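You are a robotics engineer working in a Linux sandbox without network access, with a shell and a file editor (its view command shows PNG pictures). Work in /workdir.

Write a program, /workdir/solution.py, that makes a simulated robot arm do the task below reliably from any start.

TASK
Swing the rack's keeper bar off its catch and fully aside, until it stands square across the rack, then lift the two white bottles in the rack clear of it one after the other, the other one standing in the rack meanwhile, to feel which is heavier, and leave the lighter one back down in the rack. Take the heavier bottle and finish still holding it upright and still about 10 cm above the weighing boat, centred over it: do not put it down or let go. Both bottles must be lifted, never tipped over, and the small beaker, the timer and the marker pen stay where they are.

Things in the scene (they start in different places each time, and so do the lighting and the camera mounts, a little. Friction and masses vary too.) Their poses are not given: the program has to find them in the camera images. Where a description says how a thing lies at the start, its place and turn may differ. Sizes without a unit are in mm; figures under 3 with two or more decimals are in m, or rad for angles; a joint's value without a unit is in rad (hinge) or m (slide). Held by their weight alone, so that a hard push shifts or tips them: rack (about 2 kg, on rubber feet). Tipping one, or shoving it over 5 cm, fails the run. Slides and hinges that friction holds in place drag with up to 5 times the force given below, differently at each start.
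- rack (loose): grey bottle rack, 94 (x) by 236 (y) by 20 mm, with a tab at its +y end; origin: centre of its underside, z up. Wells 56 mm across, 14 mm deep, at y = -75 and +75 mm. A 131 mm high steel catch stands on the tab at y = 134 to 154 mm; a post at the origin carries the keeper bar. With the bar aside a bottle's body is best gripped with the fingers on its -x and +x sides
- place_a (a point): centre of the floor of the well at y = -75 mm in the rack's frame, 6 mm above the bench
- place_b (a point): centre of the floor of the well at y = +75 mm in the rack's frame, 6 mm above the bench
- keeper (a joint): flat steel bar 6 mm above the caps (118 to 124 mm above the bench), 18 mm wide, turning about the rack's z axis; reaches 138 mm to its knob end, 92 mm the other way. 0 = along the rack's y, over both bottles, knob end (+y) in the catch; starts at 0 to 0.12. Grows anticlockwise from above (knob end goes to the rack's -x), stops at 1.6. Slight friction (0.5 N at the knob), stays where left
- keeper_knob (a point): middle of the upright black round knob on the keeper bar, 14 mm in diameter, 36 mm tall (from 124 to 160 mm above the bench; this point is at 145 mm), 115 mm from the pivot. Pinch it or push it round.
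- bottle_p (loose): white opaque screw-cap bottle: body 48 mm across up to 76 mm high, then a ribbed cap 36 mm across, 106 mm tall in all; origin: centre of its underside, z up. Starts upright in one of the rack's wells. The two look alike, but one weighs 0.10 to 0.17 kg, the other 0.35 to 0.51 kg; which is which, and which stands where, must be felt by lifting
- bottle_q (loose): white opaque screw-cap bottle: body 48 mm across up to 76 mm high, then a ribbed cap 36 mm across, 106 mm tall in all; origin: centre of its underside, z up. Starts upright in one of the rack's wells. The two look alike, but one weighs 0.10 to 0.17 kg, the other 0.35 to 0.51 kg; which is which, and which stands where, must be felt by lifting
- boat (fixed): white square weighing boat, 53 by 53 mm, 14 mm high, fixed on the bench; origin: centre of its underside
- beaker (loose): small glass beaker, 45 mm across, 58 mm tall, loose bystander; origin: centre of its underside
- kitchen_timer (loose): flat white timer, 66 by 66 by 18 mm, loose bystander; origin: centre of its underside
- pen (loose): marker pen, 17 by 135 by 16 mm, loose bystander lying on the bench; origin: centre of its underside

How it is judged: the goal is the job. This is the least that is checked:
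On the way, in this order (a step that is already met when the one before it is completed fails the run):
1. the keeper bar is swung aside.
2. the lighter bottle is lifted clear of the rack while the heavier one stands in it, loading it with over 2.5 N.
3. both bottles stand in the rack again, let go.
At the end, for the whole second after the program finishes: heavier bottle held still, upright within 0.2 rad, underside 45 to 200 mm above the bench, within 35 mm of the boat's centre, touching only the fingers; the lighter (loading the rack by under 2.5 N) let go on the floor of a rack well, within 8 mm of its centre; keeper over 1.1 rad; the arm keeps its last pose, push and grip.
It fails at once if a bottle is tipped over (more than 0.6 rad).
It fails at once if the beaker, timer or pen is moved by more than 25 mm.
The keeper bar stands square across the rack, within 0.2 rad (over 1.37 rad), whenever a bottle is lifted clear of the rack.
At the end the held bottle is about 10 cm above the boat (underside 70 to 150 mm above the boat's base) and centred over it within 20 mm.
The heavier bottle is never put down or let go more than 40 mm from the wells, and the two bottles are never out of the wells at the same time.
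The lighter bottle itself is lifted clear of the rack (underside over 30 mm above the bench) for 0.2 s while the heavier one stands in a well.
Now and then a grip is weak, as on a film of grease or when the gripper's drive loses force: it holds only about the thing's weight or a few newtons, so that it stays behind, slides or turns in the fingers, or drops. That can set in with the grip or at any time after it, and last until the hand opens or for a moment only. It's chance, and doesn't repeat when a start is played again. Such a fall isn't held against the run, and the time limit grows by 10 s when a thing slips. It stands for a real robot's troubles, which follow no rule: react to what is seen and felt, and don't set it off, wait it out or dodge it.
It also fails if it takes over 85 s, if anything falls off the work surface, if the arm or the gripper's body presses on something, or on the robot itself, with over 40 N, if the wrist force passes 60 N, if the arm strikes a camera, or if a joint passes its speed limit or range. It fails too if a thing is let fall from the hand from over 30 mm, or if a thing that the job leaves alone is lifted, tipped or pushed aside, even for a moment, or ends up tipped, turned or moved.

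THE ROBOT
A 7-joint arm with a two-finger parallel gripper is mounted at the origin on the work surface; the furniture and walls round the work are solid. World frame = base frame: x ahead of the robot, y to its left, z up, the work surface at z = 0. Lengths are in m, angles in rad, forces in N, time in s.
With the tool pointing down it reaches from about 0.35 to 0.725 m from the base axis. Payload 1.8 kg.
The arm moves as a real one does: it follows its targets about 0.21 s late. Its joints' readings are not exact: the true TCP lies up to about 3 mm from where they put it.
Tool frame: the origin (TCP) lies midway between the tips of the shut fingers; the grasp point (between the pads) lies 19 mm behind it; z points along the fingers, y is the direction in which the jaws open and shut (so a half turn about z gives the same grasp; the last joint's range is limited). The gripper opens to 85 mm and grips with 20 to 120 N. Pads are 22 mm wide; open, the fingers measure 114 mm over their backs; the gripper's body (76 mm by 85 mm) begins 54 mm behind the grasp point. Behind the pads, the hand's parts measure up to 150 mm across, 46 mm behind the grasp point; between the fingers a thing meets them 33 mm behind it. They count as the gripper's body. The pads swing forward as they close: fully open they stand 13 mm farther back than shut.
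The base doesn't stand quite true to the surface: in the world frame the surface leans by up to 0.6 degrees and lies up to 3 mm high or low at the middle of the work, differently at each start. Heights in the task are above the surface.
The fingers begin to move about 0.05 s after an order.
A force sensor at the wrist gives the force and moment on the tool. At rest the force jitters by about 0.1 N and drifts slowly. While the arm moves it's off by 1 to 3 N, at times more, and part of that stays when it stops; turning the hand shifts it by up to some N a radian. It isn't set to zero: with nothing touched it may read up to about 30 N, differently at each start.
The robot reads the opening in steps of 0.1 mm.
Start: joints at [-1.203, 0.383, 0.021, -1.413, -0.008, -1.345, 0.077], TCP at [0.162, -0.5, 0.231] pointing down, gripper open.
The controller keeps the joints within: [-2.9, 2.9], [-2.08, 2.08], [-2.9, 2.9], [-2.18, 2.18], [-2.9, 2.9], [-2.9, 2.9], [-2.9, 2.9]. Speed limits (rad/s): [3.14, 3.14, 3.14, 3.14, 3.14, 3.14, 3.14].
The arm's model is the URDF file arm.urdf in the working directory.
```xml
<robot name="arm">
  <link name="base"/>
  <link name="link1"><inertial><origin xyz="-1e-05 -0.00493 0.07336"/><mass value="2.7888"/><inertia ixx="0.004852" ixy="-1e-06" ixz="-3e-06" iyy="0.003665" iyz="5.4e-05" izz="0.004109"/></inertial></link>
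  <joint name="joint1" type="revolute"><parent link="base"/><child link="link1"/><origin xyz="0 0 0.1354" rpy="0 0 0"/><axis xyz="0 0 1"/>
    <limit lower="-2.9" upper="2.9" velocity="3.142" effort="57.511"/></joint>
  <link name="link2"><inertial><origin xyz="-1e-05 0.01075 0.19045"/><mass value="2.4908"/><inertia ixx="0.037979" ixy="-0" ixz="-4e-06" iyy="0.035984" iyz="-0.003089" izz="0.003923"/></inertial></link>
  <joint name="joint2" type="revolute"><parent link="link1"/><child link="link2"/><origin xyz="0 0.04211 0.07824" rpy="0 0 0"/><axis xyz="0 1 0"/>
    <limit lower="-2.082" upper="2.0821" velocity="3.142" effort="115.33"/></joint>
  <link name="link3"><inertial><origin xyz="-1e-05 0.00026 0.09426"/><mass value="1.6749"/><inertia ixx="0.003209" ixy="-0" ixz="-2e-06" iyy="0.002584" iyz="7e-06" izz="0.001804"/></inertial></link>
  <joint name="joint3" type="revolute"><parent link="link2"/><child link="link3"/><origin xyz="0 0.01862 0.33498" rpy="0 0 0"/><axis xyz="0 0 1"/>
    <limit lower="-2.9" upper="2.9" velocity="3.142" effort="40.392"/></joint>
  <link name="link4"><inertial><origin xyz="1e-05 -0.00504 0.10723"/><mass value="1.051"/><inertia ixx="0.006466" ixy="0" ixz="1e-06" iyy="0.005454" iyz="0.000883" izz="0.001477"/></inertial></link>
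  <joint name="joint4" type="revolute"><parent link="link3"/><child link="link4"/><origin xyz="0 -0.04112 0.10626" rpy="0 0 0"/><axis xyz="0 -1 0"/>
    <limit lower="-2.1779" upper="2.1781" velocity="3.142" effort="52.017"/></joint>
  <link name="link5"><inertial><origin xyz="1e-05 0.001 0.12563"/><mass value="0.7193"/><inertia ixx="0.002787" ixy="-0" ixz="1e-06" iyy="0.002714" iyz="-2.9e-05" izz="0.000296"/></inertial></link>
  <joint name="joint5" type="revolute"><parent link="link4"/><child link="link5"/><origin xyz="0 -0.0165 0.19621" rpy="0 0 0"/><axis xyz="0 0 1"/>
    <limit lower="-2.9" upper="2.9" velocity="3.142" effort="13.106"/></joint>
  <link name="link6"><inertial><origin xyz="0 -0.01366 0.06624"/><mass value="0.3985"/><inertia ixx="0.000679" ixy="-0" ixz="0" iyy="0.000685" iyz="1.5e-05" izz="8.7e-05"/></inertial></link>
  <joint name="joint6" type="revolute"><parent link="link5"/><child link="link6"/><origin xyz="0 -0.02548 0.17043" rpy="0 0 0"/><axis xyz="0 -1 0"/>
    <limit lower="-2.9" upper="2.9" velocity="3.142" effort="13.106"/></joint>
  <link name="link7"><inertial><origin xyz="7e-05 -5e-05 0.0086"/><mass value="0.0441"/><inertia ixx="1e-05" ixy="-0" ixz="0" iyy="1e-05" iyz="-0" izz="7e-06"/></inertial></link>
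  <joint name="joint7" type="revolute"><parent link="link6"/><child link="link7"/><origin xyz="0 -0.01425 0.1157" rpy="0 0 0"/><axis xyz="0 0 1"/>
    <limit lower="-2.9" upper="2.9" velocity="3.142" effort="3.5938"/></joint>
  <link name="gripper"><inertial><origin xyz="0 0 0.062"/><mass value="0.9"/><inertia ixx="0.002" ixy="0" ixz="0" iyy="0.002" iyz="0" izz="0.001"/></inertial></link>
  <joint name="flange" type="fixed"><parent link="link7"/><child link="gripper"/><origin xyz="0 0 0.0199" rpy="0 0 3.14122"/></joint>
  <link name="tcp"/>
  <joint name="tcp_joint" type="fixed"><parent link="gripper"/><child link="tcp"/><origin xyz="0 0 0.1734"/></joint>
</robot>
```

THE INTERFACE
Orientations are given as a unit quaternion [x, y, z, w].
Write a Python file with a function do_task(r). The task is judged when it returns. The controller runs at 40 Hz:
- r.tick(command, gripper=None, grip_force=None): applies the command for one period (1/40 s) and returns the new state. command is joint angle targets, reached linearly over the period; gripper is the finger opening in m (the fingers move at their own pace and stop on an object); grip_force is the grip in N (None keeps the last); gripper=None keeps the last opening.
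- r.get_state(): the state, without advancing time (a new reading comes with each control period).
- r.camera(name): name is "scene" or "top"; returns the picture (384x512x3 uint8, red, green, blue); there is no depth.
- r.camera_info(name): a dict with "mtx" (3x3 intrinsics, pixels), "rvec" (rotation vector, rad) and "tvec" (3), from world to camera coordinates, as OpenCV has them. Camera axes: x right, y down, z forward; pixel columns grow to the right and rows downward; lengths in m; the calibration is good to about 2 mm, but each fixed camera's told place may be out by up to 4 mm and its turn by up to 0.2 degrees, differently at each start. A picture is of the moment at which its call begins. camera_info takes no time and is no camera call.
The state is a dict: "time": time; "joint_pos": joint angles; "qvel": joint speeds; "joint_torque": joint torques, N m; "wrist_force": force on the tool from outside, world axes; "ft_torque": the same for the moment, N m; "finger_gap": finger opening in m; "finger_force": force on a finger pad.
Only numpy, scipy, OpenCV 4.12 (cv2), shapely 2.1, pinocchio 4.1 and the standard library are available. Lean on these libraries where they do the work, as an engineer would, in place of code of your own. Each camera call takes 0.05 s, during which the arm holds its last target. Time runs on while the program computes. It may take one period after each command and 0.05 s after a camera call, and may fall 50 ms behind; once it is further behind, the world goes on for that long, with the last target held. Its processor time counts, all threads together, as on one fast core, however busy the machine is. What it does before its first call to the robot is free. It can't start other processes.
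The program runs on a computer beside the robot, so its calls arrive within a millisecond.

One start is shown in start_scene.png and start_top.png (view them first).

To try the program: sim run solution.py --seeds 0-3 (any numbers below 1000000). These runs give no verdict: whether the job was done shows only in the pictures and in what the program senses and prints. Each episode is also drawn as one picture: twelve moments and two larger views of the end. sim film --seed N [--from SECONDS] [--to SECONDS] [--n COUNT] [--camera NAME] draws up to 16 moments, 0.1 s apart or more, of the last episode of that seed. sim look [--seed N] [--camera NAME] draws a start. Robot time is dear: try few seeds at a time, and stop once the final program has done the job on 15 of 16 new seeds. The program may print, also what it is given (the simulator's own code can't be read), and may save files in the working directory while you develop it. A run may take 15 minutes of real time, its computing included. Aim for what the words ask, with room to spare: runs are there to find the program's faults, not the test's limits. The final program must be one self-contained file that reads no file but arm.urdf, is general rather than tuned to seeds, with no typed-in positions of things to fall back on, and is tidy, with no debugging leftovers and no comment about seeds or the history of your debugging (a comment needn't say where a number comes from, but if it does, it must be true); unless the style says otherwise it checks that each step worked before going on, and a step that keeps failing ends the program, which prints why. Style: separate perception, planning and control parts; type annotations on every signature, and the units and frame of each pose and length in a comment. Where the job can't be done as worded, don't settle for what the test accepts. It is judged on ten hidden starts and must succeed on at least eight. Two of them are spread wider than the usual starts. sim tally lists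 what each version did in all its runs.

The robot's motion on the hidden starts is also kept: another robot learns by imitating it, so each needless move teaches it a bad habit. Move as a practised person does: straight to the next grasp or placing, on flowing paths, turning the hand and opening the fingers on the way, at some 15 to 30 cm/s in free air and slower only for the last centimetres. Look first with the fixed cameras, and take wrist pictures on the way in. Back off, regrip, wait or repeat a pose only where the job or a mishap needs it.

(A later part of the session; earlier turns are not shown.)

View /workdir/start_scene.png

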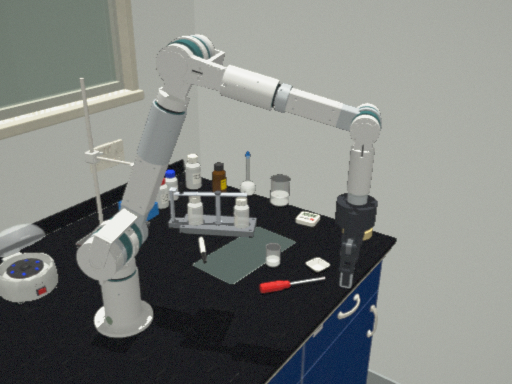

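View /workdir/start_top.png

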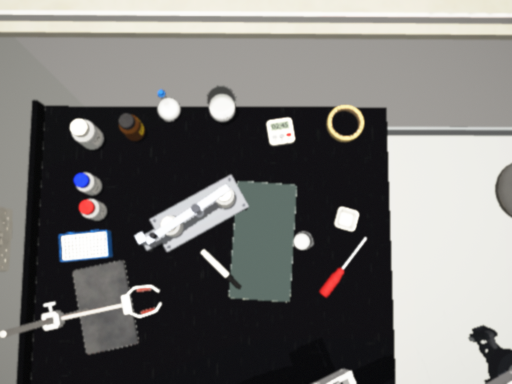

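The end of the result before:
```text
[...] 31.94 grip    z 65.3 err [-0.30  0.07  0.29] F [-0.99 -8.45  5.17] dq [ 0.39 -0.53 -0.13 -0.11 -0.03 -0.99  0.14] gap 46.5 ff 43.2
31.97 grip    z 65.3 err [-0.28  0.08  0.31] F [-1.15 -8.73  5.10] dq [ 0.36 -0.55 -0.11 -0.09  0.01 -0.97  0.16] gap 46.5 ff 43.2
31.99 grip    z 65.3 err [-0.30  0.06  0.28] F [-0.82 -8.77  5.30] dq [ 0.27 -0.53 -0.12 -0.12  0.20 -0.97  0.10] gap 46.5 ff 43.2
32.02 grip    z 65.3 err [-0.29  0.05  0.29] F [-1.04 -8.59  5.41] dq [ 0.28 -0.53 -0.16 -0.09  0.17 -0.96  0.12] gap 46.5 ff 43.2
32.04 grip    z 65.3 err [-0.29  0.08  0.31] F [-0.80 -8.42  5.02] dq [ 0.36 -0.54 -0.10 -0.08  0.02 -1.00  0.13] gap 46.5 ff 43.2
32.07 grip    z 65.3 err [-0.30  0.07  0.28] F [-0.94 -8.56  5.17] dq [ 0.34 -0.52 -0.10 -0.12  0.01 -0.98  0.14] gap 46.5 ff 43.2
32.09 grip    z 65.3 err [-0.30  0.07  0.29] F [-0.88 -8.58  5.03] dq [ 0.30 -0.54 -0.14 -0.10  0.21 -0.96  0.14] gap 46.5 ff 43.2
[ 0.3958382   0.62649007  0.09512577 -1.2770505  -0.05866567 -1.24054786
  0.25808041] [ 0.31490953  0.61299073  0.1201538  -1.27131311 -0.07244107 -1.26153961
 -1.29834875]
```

```bash
cd /workdir; python - <<'E'
import pickle,numpy as np, pinocchio as pin
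np.set_printoptions(precision=2,suppress=True,linewidth=220,floatmode='fixed',sign=' ')
log,yaw=pickle.load(open('/workdir/dev/log.pkl','rb'))
m=pin.buildModelFromUrdf('arm.urdf');d=m.createData()
for l in [l for l in log if 5.5<l['time']<14.5][::6]+[l for l in log if 13.6<l['time']<14.1]:
    print('%.2f'%l['time'],(l['joint_pos']-l['q'])*1e3,l['joint_torque']-pin.computeGeneralizedGravity(m,d,l['joint_pos']),l['wrist_force'],l['ft_torque'])
E
```

```text
5.52 [-0.02 -0.02  0.14  0.01 -0.19  0.03 -0.01] [-1.44  5.53 -1.11 -2.69 -0.16  0.41  0.10] [-8.30 -2.19 -7.10] [-0.13  0.27  0.08]
5.67 [-0.05 -0.03  0.14  0.03 -0.17  0.01  0.00] [-1.44  5.55 -1.14 -2.70 -0.15  0.41  0.10] [-8.02 -2.03 -6.94] [-0.14  0.27  0.08]
5.82 [-0.03  0.01  0.12  0.03 -0.26  0.02  0.00] [-1.42  5.58 -1.19 -2.72 -0.16  0.41  0.10] [-7.80 -1.88 -7.16] [-0.14  0.27  0.08]
5.97 [-0.04  0.01  0.13  0.04 -0.32  0.03 -0.01] [-1.44  5.60 -1.23 -2.74 -0.15  0.42  0.11] [-8.03 -2.29 -7.04] [-0.14  0.26  0.08]
6.12 [-0.90 -0.05 -0.52  0.04 -3.18 -1.49 -3.21] [-1.44  5.60 -0.81 -2.74 -0.15  0.41  0.11] [-7.81 -2.62 -7.53] [-0.20  0.24  0.08]
6.27 [-2.17 -0.16 -0.54  0.19 -0.62 -1.40 -3.74] [-1.43  5.60 -0.89 -2.73 -0.15  0.41  0.12] [-8.10 -2.48 -5.99] [-0.11  0.29  0.08]
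6.42 [-1.78 -0.14 -0.55  0.16 -1.39 -1.52 -2.14] [-1.43  5.60 -0.90 -2.73 -0.15  0.42  0.14] [-7.83 -1.99 -6.41] [-0.12  0.25  0.10]
6.57 [-1.92 -0.12 -0.55  0.11 -1.17 -1.49 -1.64] [-1.44  5.60 -0.90 -2.74 -0.15  0.42  0.13] [-7.79 -2.29 -6.27] [-0.11  0.27  0.10]
6.72 [-1.91 -0.13 -0.54  0.11 -1.20 -1.47 -1.66] [-1.43  5.60 -0.90 -2.74 -0.15  0.41  0.14] [-8.03 -2.22 -6.07] [-0.10  0.26  0.10]
6.87 [-1.88 -0.15 -0.50  0.12 -1.21 -1.47 -1.64] [-1.43  5.60 -0.91 -2.73 -0.15  0.42  0.13] [-7.87 -2.04 -6.14] [-0.11  0.27  0.11]
7.02 [-1.92 -0.17 -0.54  0.15 -1.20 -1.48 -1.64] [-1.43  5.61 -0.90 -2.74 -0.15  0.42  0.13] [-7.87 -2.00 -6.08] [-0.11  0.27  0.10]
7.17 [-1.88 -0.18 -0.55  0.12 -1.23 -1.47 -1.67] [-1.41  5.61 -0.90 -2.72 -0.15  0.42  0.13] [-7.79 -2.00 -5.97] [-0.11  0.27  0.10]
7.32 [-1.89 -0.14 -0.54  0.11 -1.22 -1.49 -1.64] [-1.42  5.61 -0.90 -2.74 -0.16  0.41  0.14] [-7.86 -2.11 -6.08] [-0.11  0.27  0.10]
7.47 [-1.93 -0.16 -0.54  0.12 -1.19 -1.47 -1.66] [-1.40  5.61 -0.90 -2.73 -0.16  0.41  0.13] [-7.78 -2.29 -5.99] [-0.11  0.26  0.11]
7.62 [-1.94 -0.16 -0.54  0.12 -1.24 -1.47 -1.68] [-1.39  5.62 -0.90 -2.74 -0.15  0.40  0.13] [-7.84 -1.96 -5.86] [-0.11  0.27  0.10]
7.77 [-1.96 -0.19 -0.54  0.11 -1.22 -1.45 -1.71] [-1.38  5.62 -0.90 -2.72 -0.15  0.41  0.14] [-7.67 -2.11 -6.04] [-0.11  0.26  0.11]
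7.92 [-1.97 -0.15 -0.53  0.10 -1.21 -1.48 -1.71] [-1.37  5.63 -0.90 -2.72 -0.15  0.41  0.14] [-7.86 -1.69 -6.06] [-0.11  0.26  0.11]
8.07 [-2.81 -0.36 -0.57 -0.24 -1.22 -1.34 -2.53] [-1.29  5.66 -0.90 -2.71 -0.15  0.41  0.14] [-7.81 -2.04 -5.99] [-0.11  0.26  0.10]
8.22 [-4.38 -0.68 -0.58 -0.85 -1.19 -1.03 -2.89] [ 0.73  6.29 -0.76 -2.38  0.03  0.46  0.14] [-8.02 -2.12 -5.83] [-0.12  0.29  0.12]
8.37 [-3.92 -0.59 -0.65 -0.78 -2.08 -1.15 -1.23] [ 1.37  6.43 -0.55 -1.92  0.36  0.56  0.15] [-8.16 -2.65 -5.33] [-0.16  0.33  0.12]
8.52 [-3.97 -0.51 -0.65 -0.76 -1.99 -0.94 -0.52] [ 1.37  6.93 -0.33 -1.54  0.51  0.66  0.14] [-8.58 -2.52 -4.52] [-0.21  0.39  0.12]
8.67 [-3.08 -0.38 -0.85 -0.75 -3.52 -0.73 -0.17] [ 1.72  7.03 -0.09 -1.20  0.62  0.75  0.14] [-8.48 -3.57 -4.27] [-0.29  0.38  0.11]
8.82 [-1.91 -0.25 -1.78 -0.75 -4.27 -0.59 -0.12] [ 2.16  7.20  0.29 -0.87  0.77  0.80  0.14] [-8.47 -3.66 -4.28] [-0.39  0.36  0.11]
8.97 [-0.02  0.01 -3.96 -0.42 -2.63 -0.22  0.69] [ 2.21  7.30  1.34 -0.55  0.77  0.73  0.15] [-8.21 -3.85 -3.55] [-0.38  0.33  0.12]
9.12 [ 1.71  0.31 -4.71  0.25 -1.60 -0.22  2.24] [ 1.44  7.00  1.84 -0.58  0.79  0.70  0.03] [-8.06 -3.90 -3.72] [-0.38  0.31  0.13]
9.27 [ 1.76  0.29 -5.11  0.24 -0.83 -0.07  1.34] [ 0.48  6.59  1.86 -0.78  0.79  0.70 -0.06] [-7.77 -3.68 -3.29] [-0.38  0.32  0.12]
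9.42 [ 1.69  0.36 -3.44  0.17 -3.81 -0.24  0.74] [-0.25  6.31  2.03 -0.89  0.81  0.75 -0.09] [-8.31 -4.28 -3.78] [-0.44  0.40  0.09]
9.57 [ 1.33  0.38 -1.85  0.13 -6.07 -0.37  0.46] [-0.22  5.95  2.22 -0.97  0.89  0.82 -0.10] [-8.32 -4.71 -3.85] [-0.50  0.40  0.08]
9.72 [ 0.46  1.35 -1.29  1.97 -5.22 -1.13  3.98] [-0.04  5.58  2.45 -1.05  1.02  0.91 -0.10] [-8.44 -5.15 -3.57] [-0.57  0.38  0.08]
9.87 [-0.19  8.97 -1.41 15.30 -4.71 -6.20 30.36] [ 0.18  0.53  2.69 -3.57  1.14  1.04 -0.11] [-8.47 -5.43 -2.70] [-0.65  0.40  0.07]
10.02 [-0.21 18.82 -1.51 32.19 -5.97 -9.92 71.47] [ 0.04 -0.97  2.58 -4.91  1.26  0.49 -0.15] [-7.54 -4.08 -0.58] [-0.51  0.15  0.03]
10.17 [  0.74  26.54  -1.66  45.41  -5.27 -15.15 101.87] [-0.20 -0.85  2.43 -4.96  1.19  0.44 -0.17] [-7.31 -3.63 -0.24] [-0.48  0.12  0.02]
10.32 [  2.88  32.66  -1.72  55.63  -4.24 -18.99 129.20] [-0.28 -0.87  2.25 -4.95  1.11  0.40 -0.17] [-7.16 -5.63 -0.03] [-0.47  0.13  0.01]
10.47 [  6.29  37.03  -1.55  62.51  -2.78 -20.92 153.34] [-0.53 -0.88  2.02 -4.92  1.00  0.40 -0.19] [-6.29 -4.49 -0.16] [-0.45  0.13 -0.00]
10.62 [ 10.85  39.43  -1.28  65.79  -0.72 -21.36 173.80] [-0.78 -0.85  1.76 -4.88  0.87  0.40 -0.22] [-6.96 -6.72 -0.09] [-0.43  0.17 -0.01]
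10.77 [ 16.16  39.66  -0.82  65.46   1.97 -20.81 190.24] [-1.03 -0.76  1.53 -4.83  0.75  0.42 -0.24] [-8.68 -7.13  0.58] [-0.45  0.17 -0.03]
10.92 [ 21.42  37.91  -0.63  62.00   6.64 -19.22 201.95] [-1.10 -0.61  1.50 -4.81  0.73  0.43 -0.26] [-6.49 -8.07 -0.26] [-0.50  0.15 -0.04]
11.07 [ 26.33  34.29   0.73  55.57  10.04 -17.49 208.58] [-1.15 -0.41  1.44 -4.67  0.67  0.57 -0.29] [-7.11 -8.36 -0.47] [-0.55  0.20 -0.06]
11.22 [ 30.11  29.29   3.15  47.20  12.45 -15.10 209.49] [-1.25 -0.07  1.41 -4.46  0.57  0.84 -0.38] [-9.51 -8.52 -0.76] [-0.61  0.34 -0.12]
11.37 [ 32.20  23.71   8.64  37.97  12.79 -11.83 203.38] [-1.38 -0.20  1.13 -4.38  0.57  0.90 -0.40] [ -8.09 -11.17   1.02] [-0.67  0.32 -0.15]
11.52 [ 34.95  17.73   8.89  28.54  16.85  -9.52 189.58] [-1.38  0.19  1.29 -4.14  0.41  1.21 -0.39] [ -8.23 -11.47   0.64] [-0.60  0.50 -0.12]
11.67 [ 35.41  12.24   9.70  20.16  21.15  -7.89 168.75] [-1.83  0.58  1.01 -3.94  0.24  1.62 -0.40] [ -8.84 -12.27   3.14] [-0.57  0.74 -0.12]
11.82 [ 31.24   7.52   9.89  12.99  24.72  -9.11 141.00] [-1.94  1.52  1.06 -3.33  0.10  2.53 -0.44] [-11.55 -12.85   4.60] [-0.63  1.18 -0.14]
11.97 [ 25.44   4.28  10.67   8.11  27.91  -9.85 105.45] [-2.20  2.03  0.96 -2.93 -0.04  3.09 -0.38] [-12.08 -12.67   5.12] [-0.61  1.51 -0.07]
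12.12 [ 17.54   2.16  10.81   4.84  28.23 -11.00  63.80] [-2.16  2.38  1.06 -2.59 -0.05  3.64 -0.37] [-12.78 -13.12   6.84] [-0.67  1.73 -0.07]
12.27 [ 10.73   1.20  10.94   3.20  27.68 -11.25  29.07] [-2.10  2.43  1.14 -2.45 -0.04  3.77 -0.35] [-13.91 -13.14   6.68] [-0.70  1.82 -0.05]
12.42 [  8.61   1.06  11.04   2.90  26.98 -10.82  17.94] [-2.11  2.26  1.13 -2.50 -0.01  3.66 -0.35] [-13.55 -12.89   6.36] [-0.71  1.76 -0.04]
12.57 [  8.09   1.09  11.09   2.92  26.25 -10.09  15.16] [-2.08  2.05  1.14 -2.61  0.02  3.48 -0.33] [-12.26 -12.77   6.00] [-0.69  1.66 -0.04]
12.72 [ 7.96  1.13 11.09  2.90 25.60 -9.35 14.48] [-2.04  1.85  1.13 -2.70  0.06  3.30 -0.33] [-11.77 -12.90   5.42] [-0.68  1.56 -0.04]
12.87 [ 7.89  1.17 11.14  2.92 25.03 -8.62 14.26] [-1.98  1.66  1.12 -2.81  0.09  3.13 -0.31] [-11.15 -13.03   5.42] [-0.66  1.47 -0.04]
13.02 [ 7.81  1.18 11.13  2.95 24.53 -8.05 14.13] [-1.93  1.51  1.11 -2.90  0.11  2.98 -0.31] [-10.24 -12.97   5.07] [-0.66  1.38 -0.02]
13.17 [ 7.78  1.22 11.15  2.90 24.10 -7.54 14.05] [-1.90  1.36  1.10 -2.97  0.14  2.85 -0.31] [-10.16 -12.70   4.99] [-0.65  1.33 -0.02]
13.32 [ 7.73  1.24 11.15  2.93 23.72 -7.05 13.99] [-1.86  1.25  1.10 -3.04  0.16  2.74 -0.29] [ -9.60 -13.27   4.49] [-0.64  1.27 -0.01]
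13.47 [ 7.68  1.30 11.17  2.94 23.43 -6.67 13.91] [-1.81  1.14  1.09 -3.10  0.17  2.64 -0.29] [ -9.66 -12.69   4.15] [-0.63  1.23 -0.01]
13.62 [ 7.61  1.35 11.18  3.01 23.08 -6.30 13.87] [-1.79  1.03  1.09 -3.15  0.19  2.56 -0.29] [ -9.33 -12.77   4.11] [-0.63  1.18 -0.00]
13.77 [  6.73   1.53  11.31   1.45  18.05   7.19   9.43] [-1.37 -0.26 -0.60 -2.71 -0.42 -0.12 -0.10] [ -2.74 -12.20  -5.99] [-0.41 -0.01  0.12]
13.92 [ 4.13  2.21  8.14  0.70  9.19  0.95  5.10] [-1.23 -2.27 -0.91 -2.69 -0.39 -0.41 -0.10] [ -3.57 -13.18  -7.69] [-0.45  0.03  0.12]
14.07 [-0.09  2.08  3.51  0.55  5.46  0.47  2.78] [-1.24 -4.36 -0.96 -2.63 -0.42 -0.48 -0.10] [ -2.82 -11.85  -6.77] [-0.43  0.03  0.12]
14.22 [-1.08  1.65  1.57  0.04  2.75  0.11  1.51] [-1.38 -4.74 -1.02 -2.57 -0.38 -0.40 -0.10] [ -2.78 -12.73  -7.09] [-0.43  0.02  0.12]
14.37 [-0.93  6.27  0.66 -9.22  0.48 14.53  1.75] [-1.37 -4.92 -1.05 -2.00 -0.39 -0.45 -0.11] [ -2.97 -12.53  -7.08] [-0.44  0.01  0.12]
13.62 [ 7.61  1.35 11.18  3.01 23.08 -6.30 13.87] [-1.79  1.03  1.09 -3.15  0.19  2.56 -0.29] [ -9.33 -12.77   4.11] [-0.63  1.18 -0.00]
13.64 [ 7.63  1.30 11.16  2.95 23.06 -6.24 13.87] [-1.78  1.02  1.09 -3.16  0.19  2.54 -0.28] [ -9.27 -13.10   3.79] [-0.62  1.18 -0.01]
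13.67 [ 7.67  1.25 11.16  2.84 23.00 -6.20 13.84] [-1.77  0.99  1.08 -3.18  0.20  2.52 -0.28] [ -9.09 -12.83   3.94] [-0.63  1.17 -0.00]
13.69 [ 7.62  1.54 11.21  2.07 22.30 -2.27 11.95] [-1.77  0.73  1.08 -1.81  0.20  0.78 -0.10] [ -3.46 -11.54  -6.39] [-0.41  0.23  0.13]
13.72 [  7.49   2.82  11.68   1.88  18.94   2.46  11.51] [-1.59  0.54  0.48 -2.43 -0.06  0.36 -0.10] [ -3.02 -12.10  -8.35] [-0.47  0.00  0.13]
13.74 [  7.00   2.43  11.51   1.38  18.94   7.87  10.41] [-1.25  0.08  0.05 -2.20 -0.41 -0.20 -0.10] [  0.30 -11.51  -9.30] [-0.38 -0.24  0.12]
13.77 [  6.73   1.53  11.31   1.45  18.05   7.19   9.43] [-1.37 -0.26 -0.60 -2.71 -0.42 -0.12 -0.10] [ -2.74 -12.20  -5.99] [-0.41 -0.01  0.12]
13.79 [  6.70   1.98  11.61   1.66  14.05   4.61   8.49] [-1.93 -0.52 -1.24 -2.82 -0.27 -0.36 -0.10] [ -3.32 -13.63  -5.24] [-0.46  0.03  0.12]
13.82 [  6.15   2.49  11.25   0.99  14.20   4.87   7.62] [-1.41 -0.88 -1.15 -1.95 -0.36 -0.55 -0.11] [ -2.58 -13.28  -8.36] [-0.47 -0.01  0.13]
13.84 [  5.38   2.23  10.68   0.71  16.05   4.30   6.94] [-1.27 -1.28 -1.20 -2.26 -0.58 -0.40 -0.10] [ -3.38 -12.15  -7.60] [-0.40  0.05  0.13]
13.87 [  5.34   1.88  10.05   0.82  13.08   2.51   6.28] [-2.00 -1.61 -1.33 -2.58 -0.49 -0.41 -0.11] [ -3.76 -12.04  -6.39] [-0.40  0.05  0.13]
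13.89 [ 5.01  2.03  9.36  0.79  9.42  1.08  5.63] [-2.06 -1.93 -1.39 -2.64 -0.33 -0.40 -0.10] [ -2.87 -12.67  -6.97] [-0.44  0.02  0.12]
13.92 [ 4.13  2.21  8.14  0.70  9.19  0.95  5.10] [-1.23 -2.27 -0.91 -2.69 -0.39 -0.41 -0.10] [ -3.57 -13.18  -7.69] [-0.45  0.03  0.12]
13.94 [ 3.13  2.18  7.19  0.73  8.77  0.71  4.65] [-1.24 -2.64 -0.98 -2.75 -0.41 -0.40 -0.10] [ -3.89 -12.56  -7.47] [-0.44  0.04  0.12]
13.97 [ 2.46  2.03  6.22  0.78  7.08  0.51  4.17] [-1.23 -2.97 -0.89 -2.81 -0.38 -0.40 -0.08] [ -3.84 -12.65  -6.03] [-0.44  0.03  0.11]
13.99 [ 1.94  2.06  5.33  0.76  5.00  0.54  3.74] [-1.23 -3.31 -0.83 -2.87 -0.29 -0.43 -0.10] [ -3.18 -12.83  -5.92] [-0.47  0.01  0.12]
14.02 [ 1.27  2.14  4.62  0.77  4.61  0.50  3.38] [-1.22 -3.66 -0.88 -2.93 -0.31 -0.45 -0.10] [ -2.73 -12.84  -6.98] [-0.46 -0.01  0.12]
14.04 [ 0.43  2.11  4.00  0.74  5.72  0.47  3.06] [-1.23 -4.02 -0.94 -2.65 -0.41 -0.46 -0.10] [ -2.95 -12.00  -7.20] [-0.43  0.03  0.12]
14.07 [-0.09  2.08  3.51  0.55  5.46  0.47  2.78] [-1.24 -4.36 -0.96 -2.63 -0.42 -0.48 -0.10] [ -2.82 -11.85  -6.77] [-0.43  0.03  0.12]
14.09 [-0.29  2.13  3.04  0.34  3.82  0.41  2.49] [-1.30 -4.70 -0.93 -2.50 -0.34 -0.50 -0.10] [ -3.33 -12.67  -6.87] [-0.46  0.02  0.13]
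```

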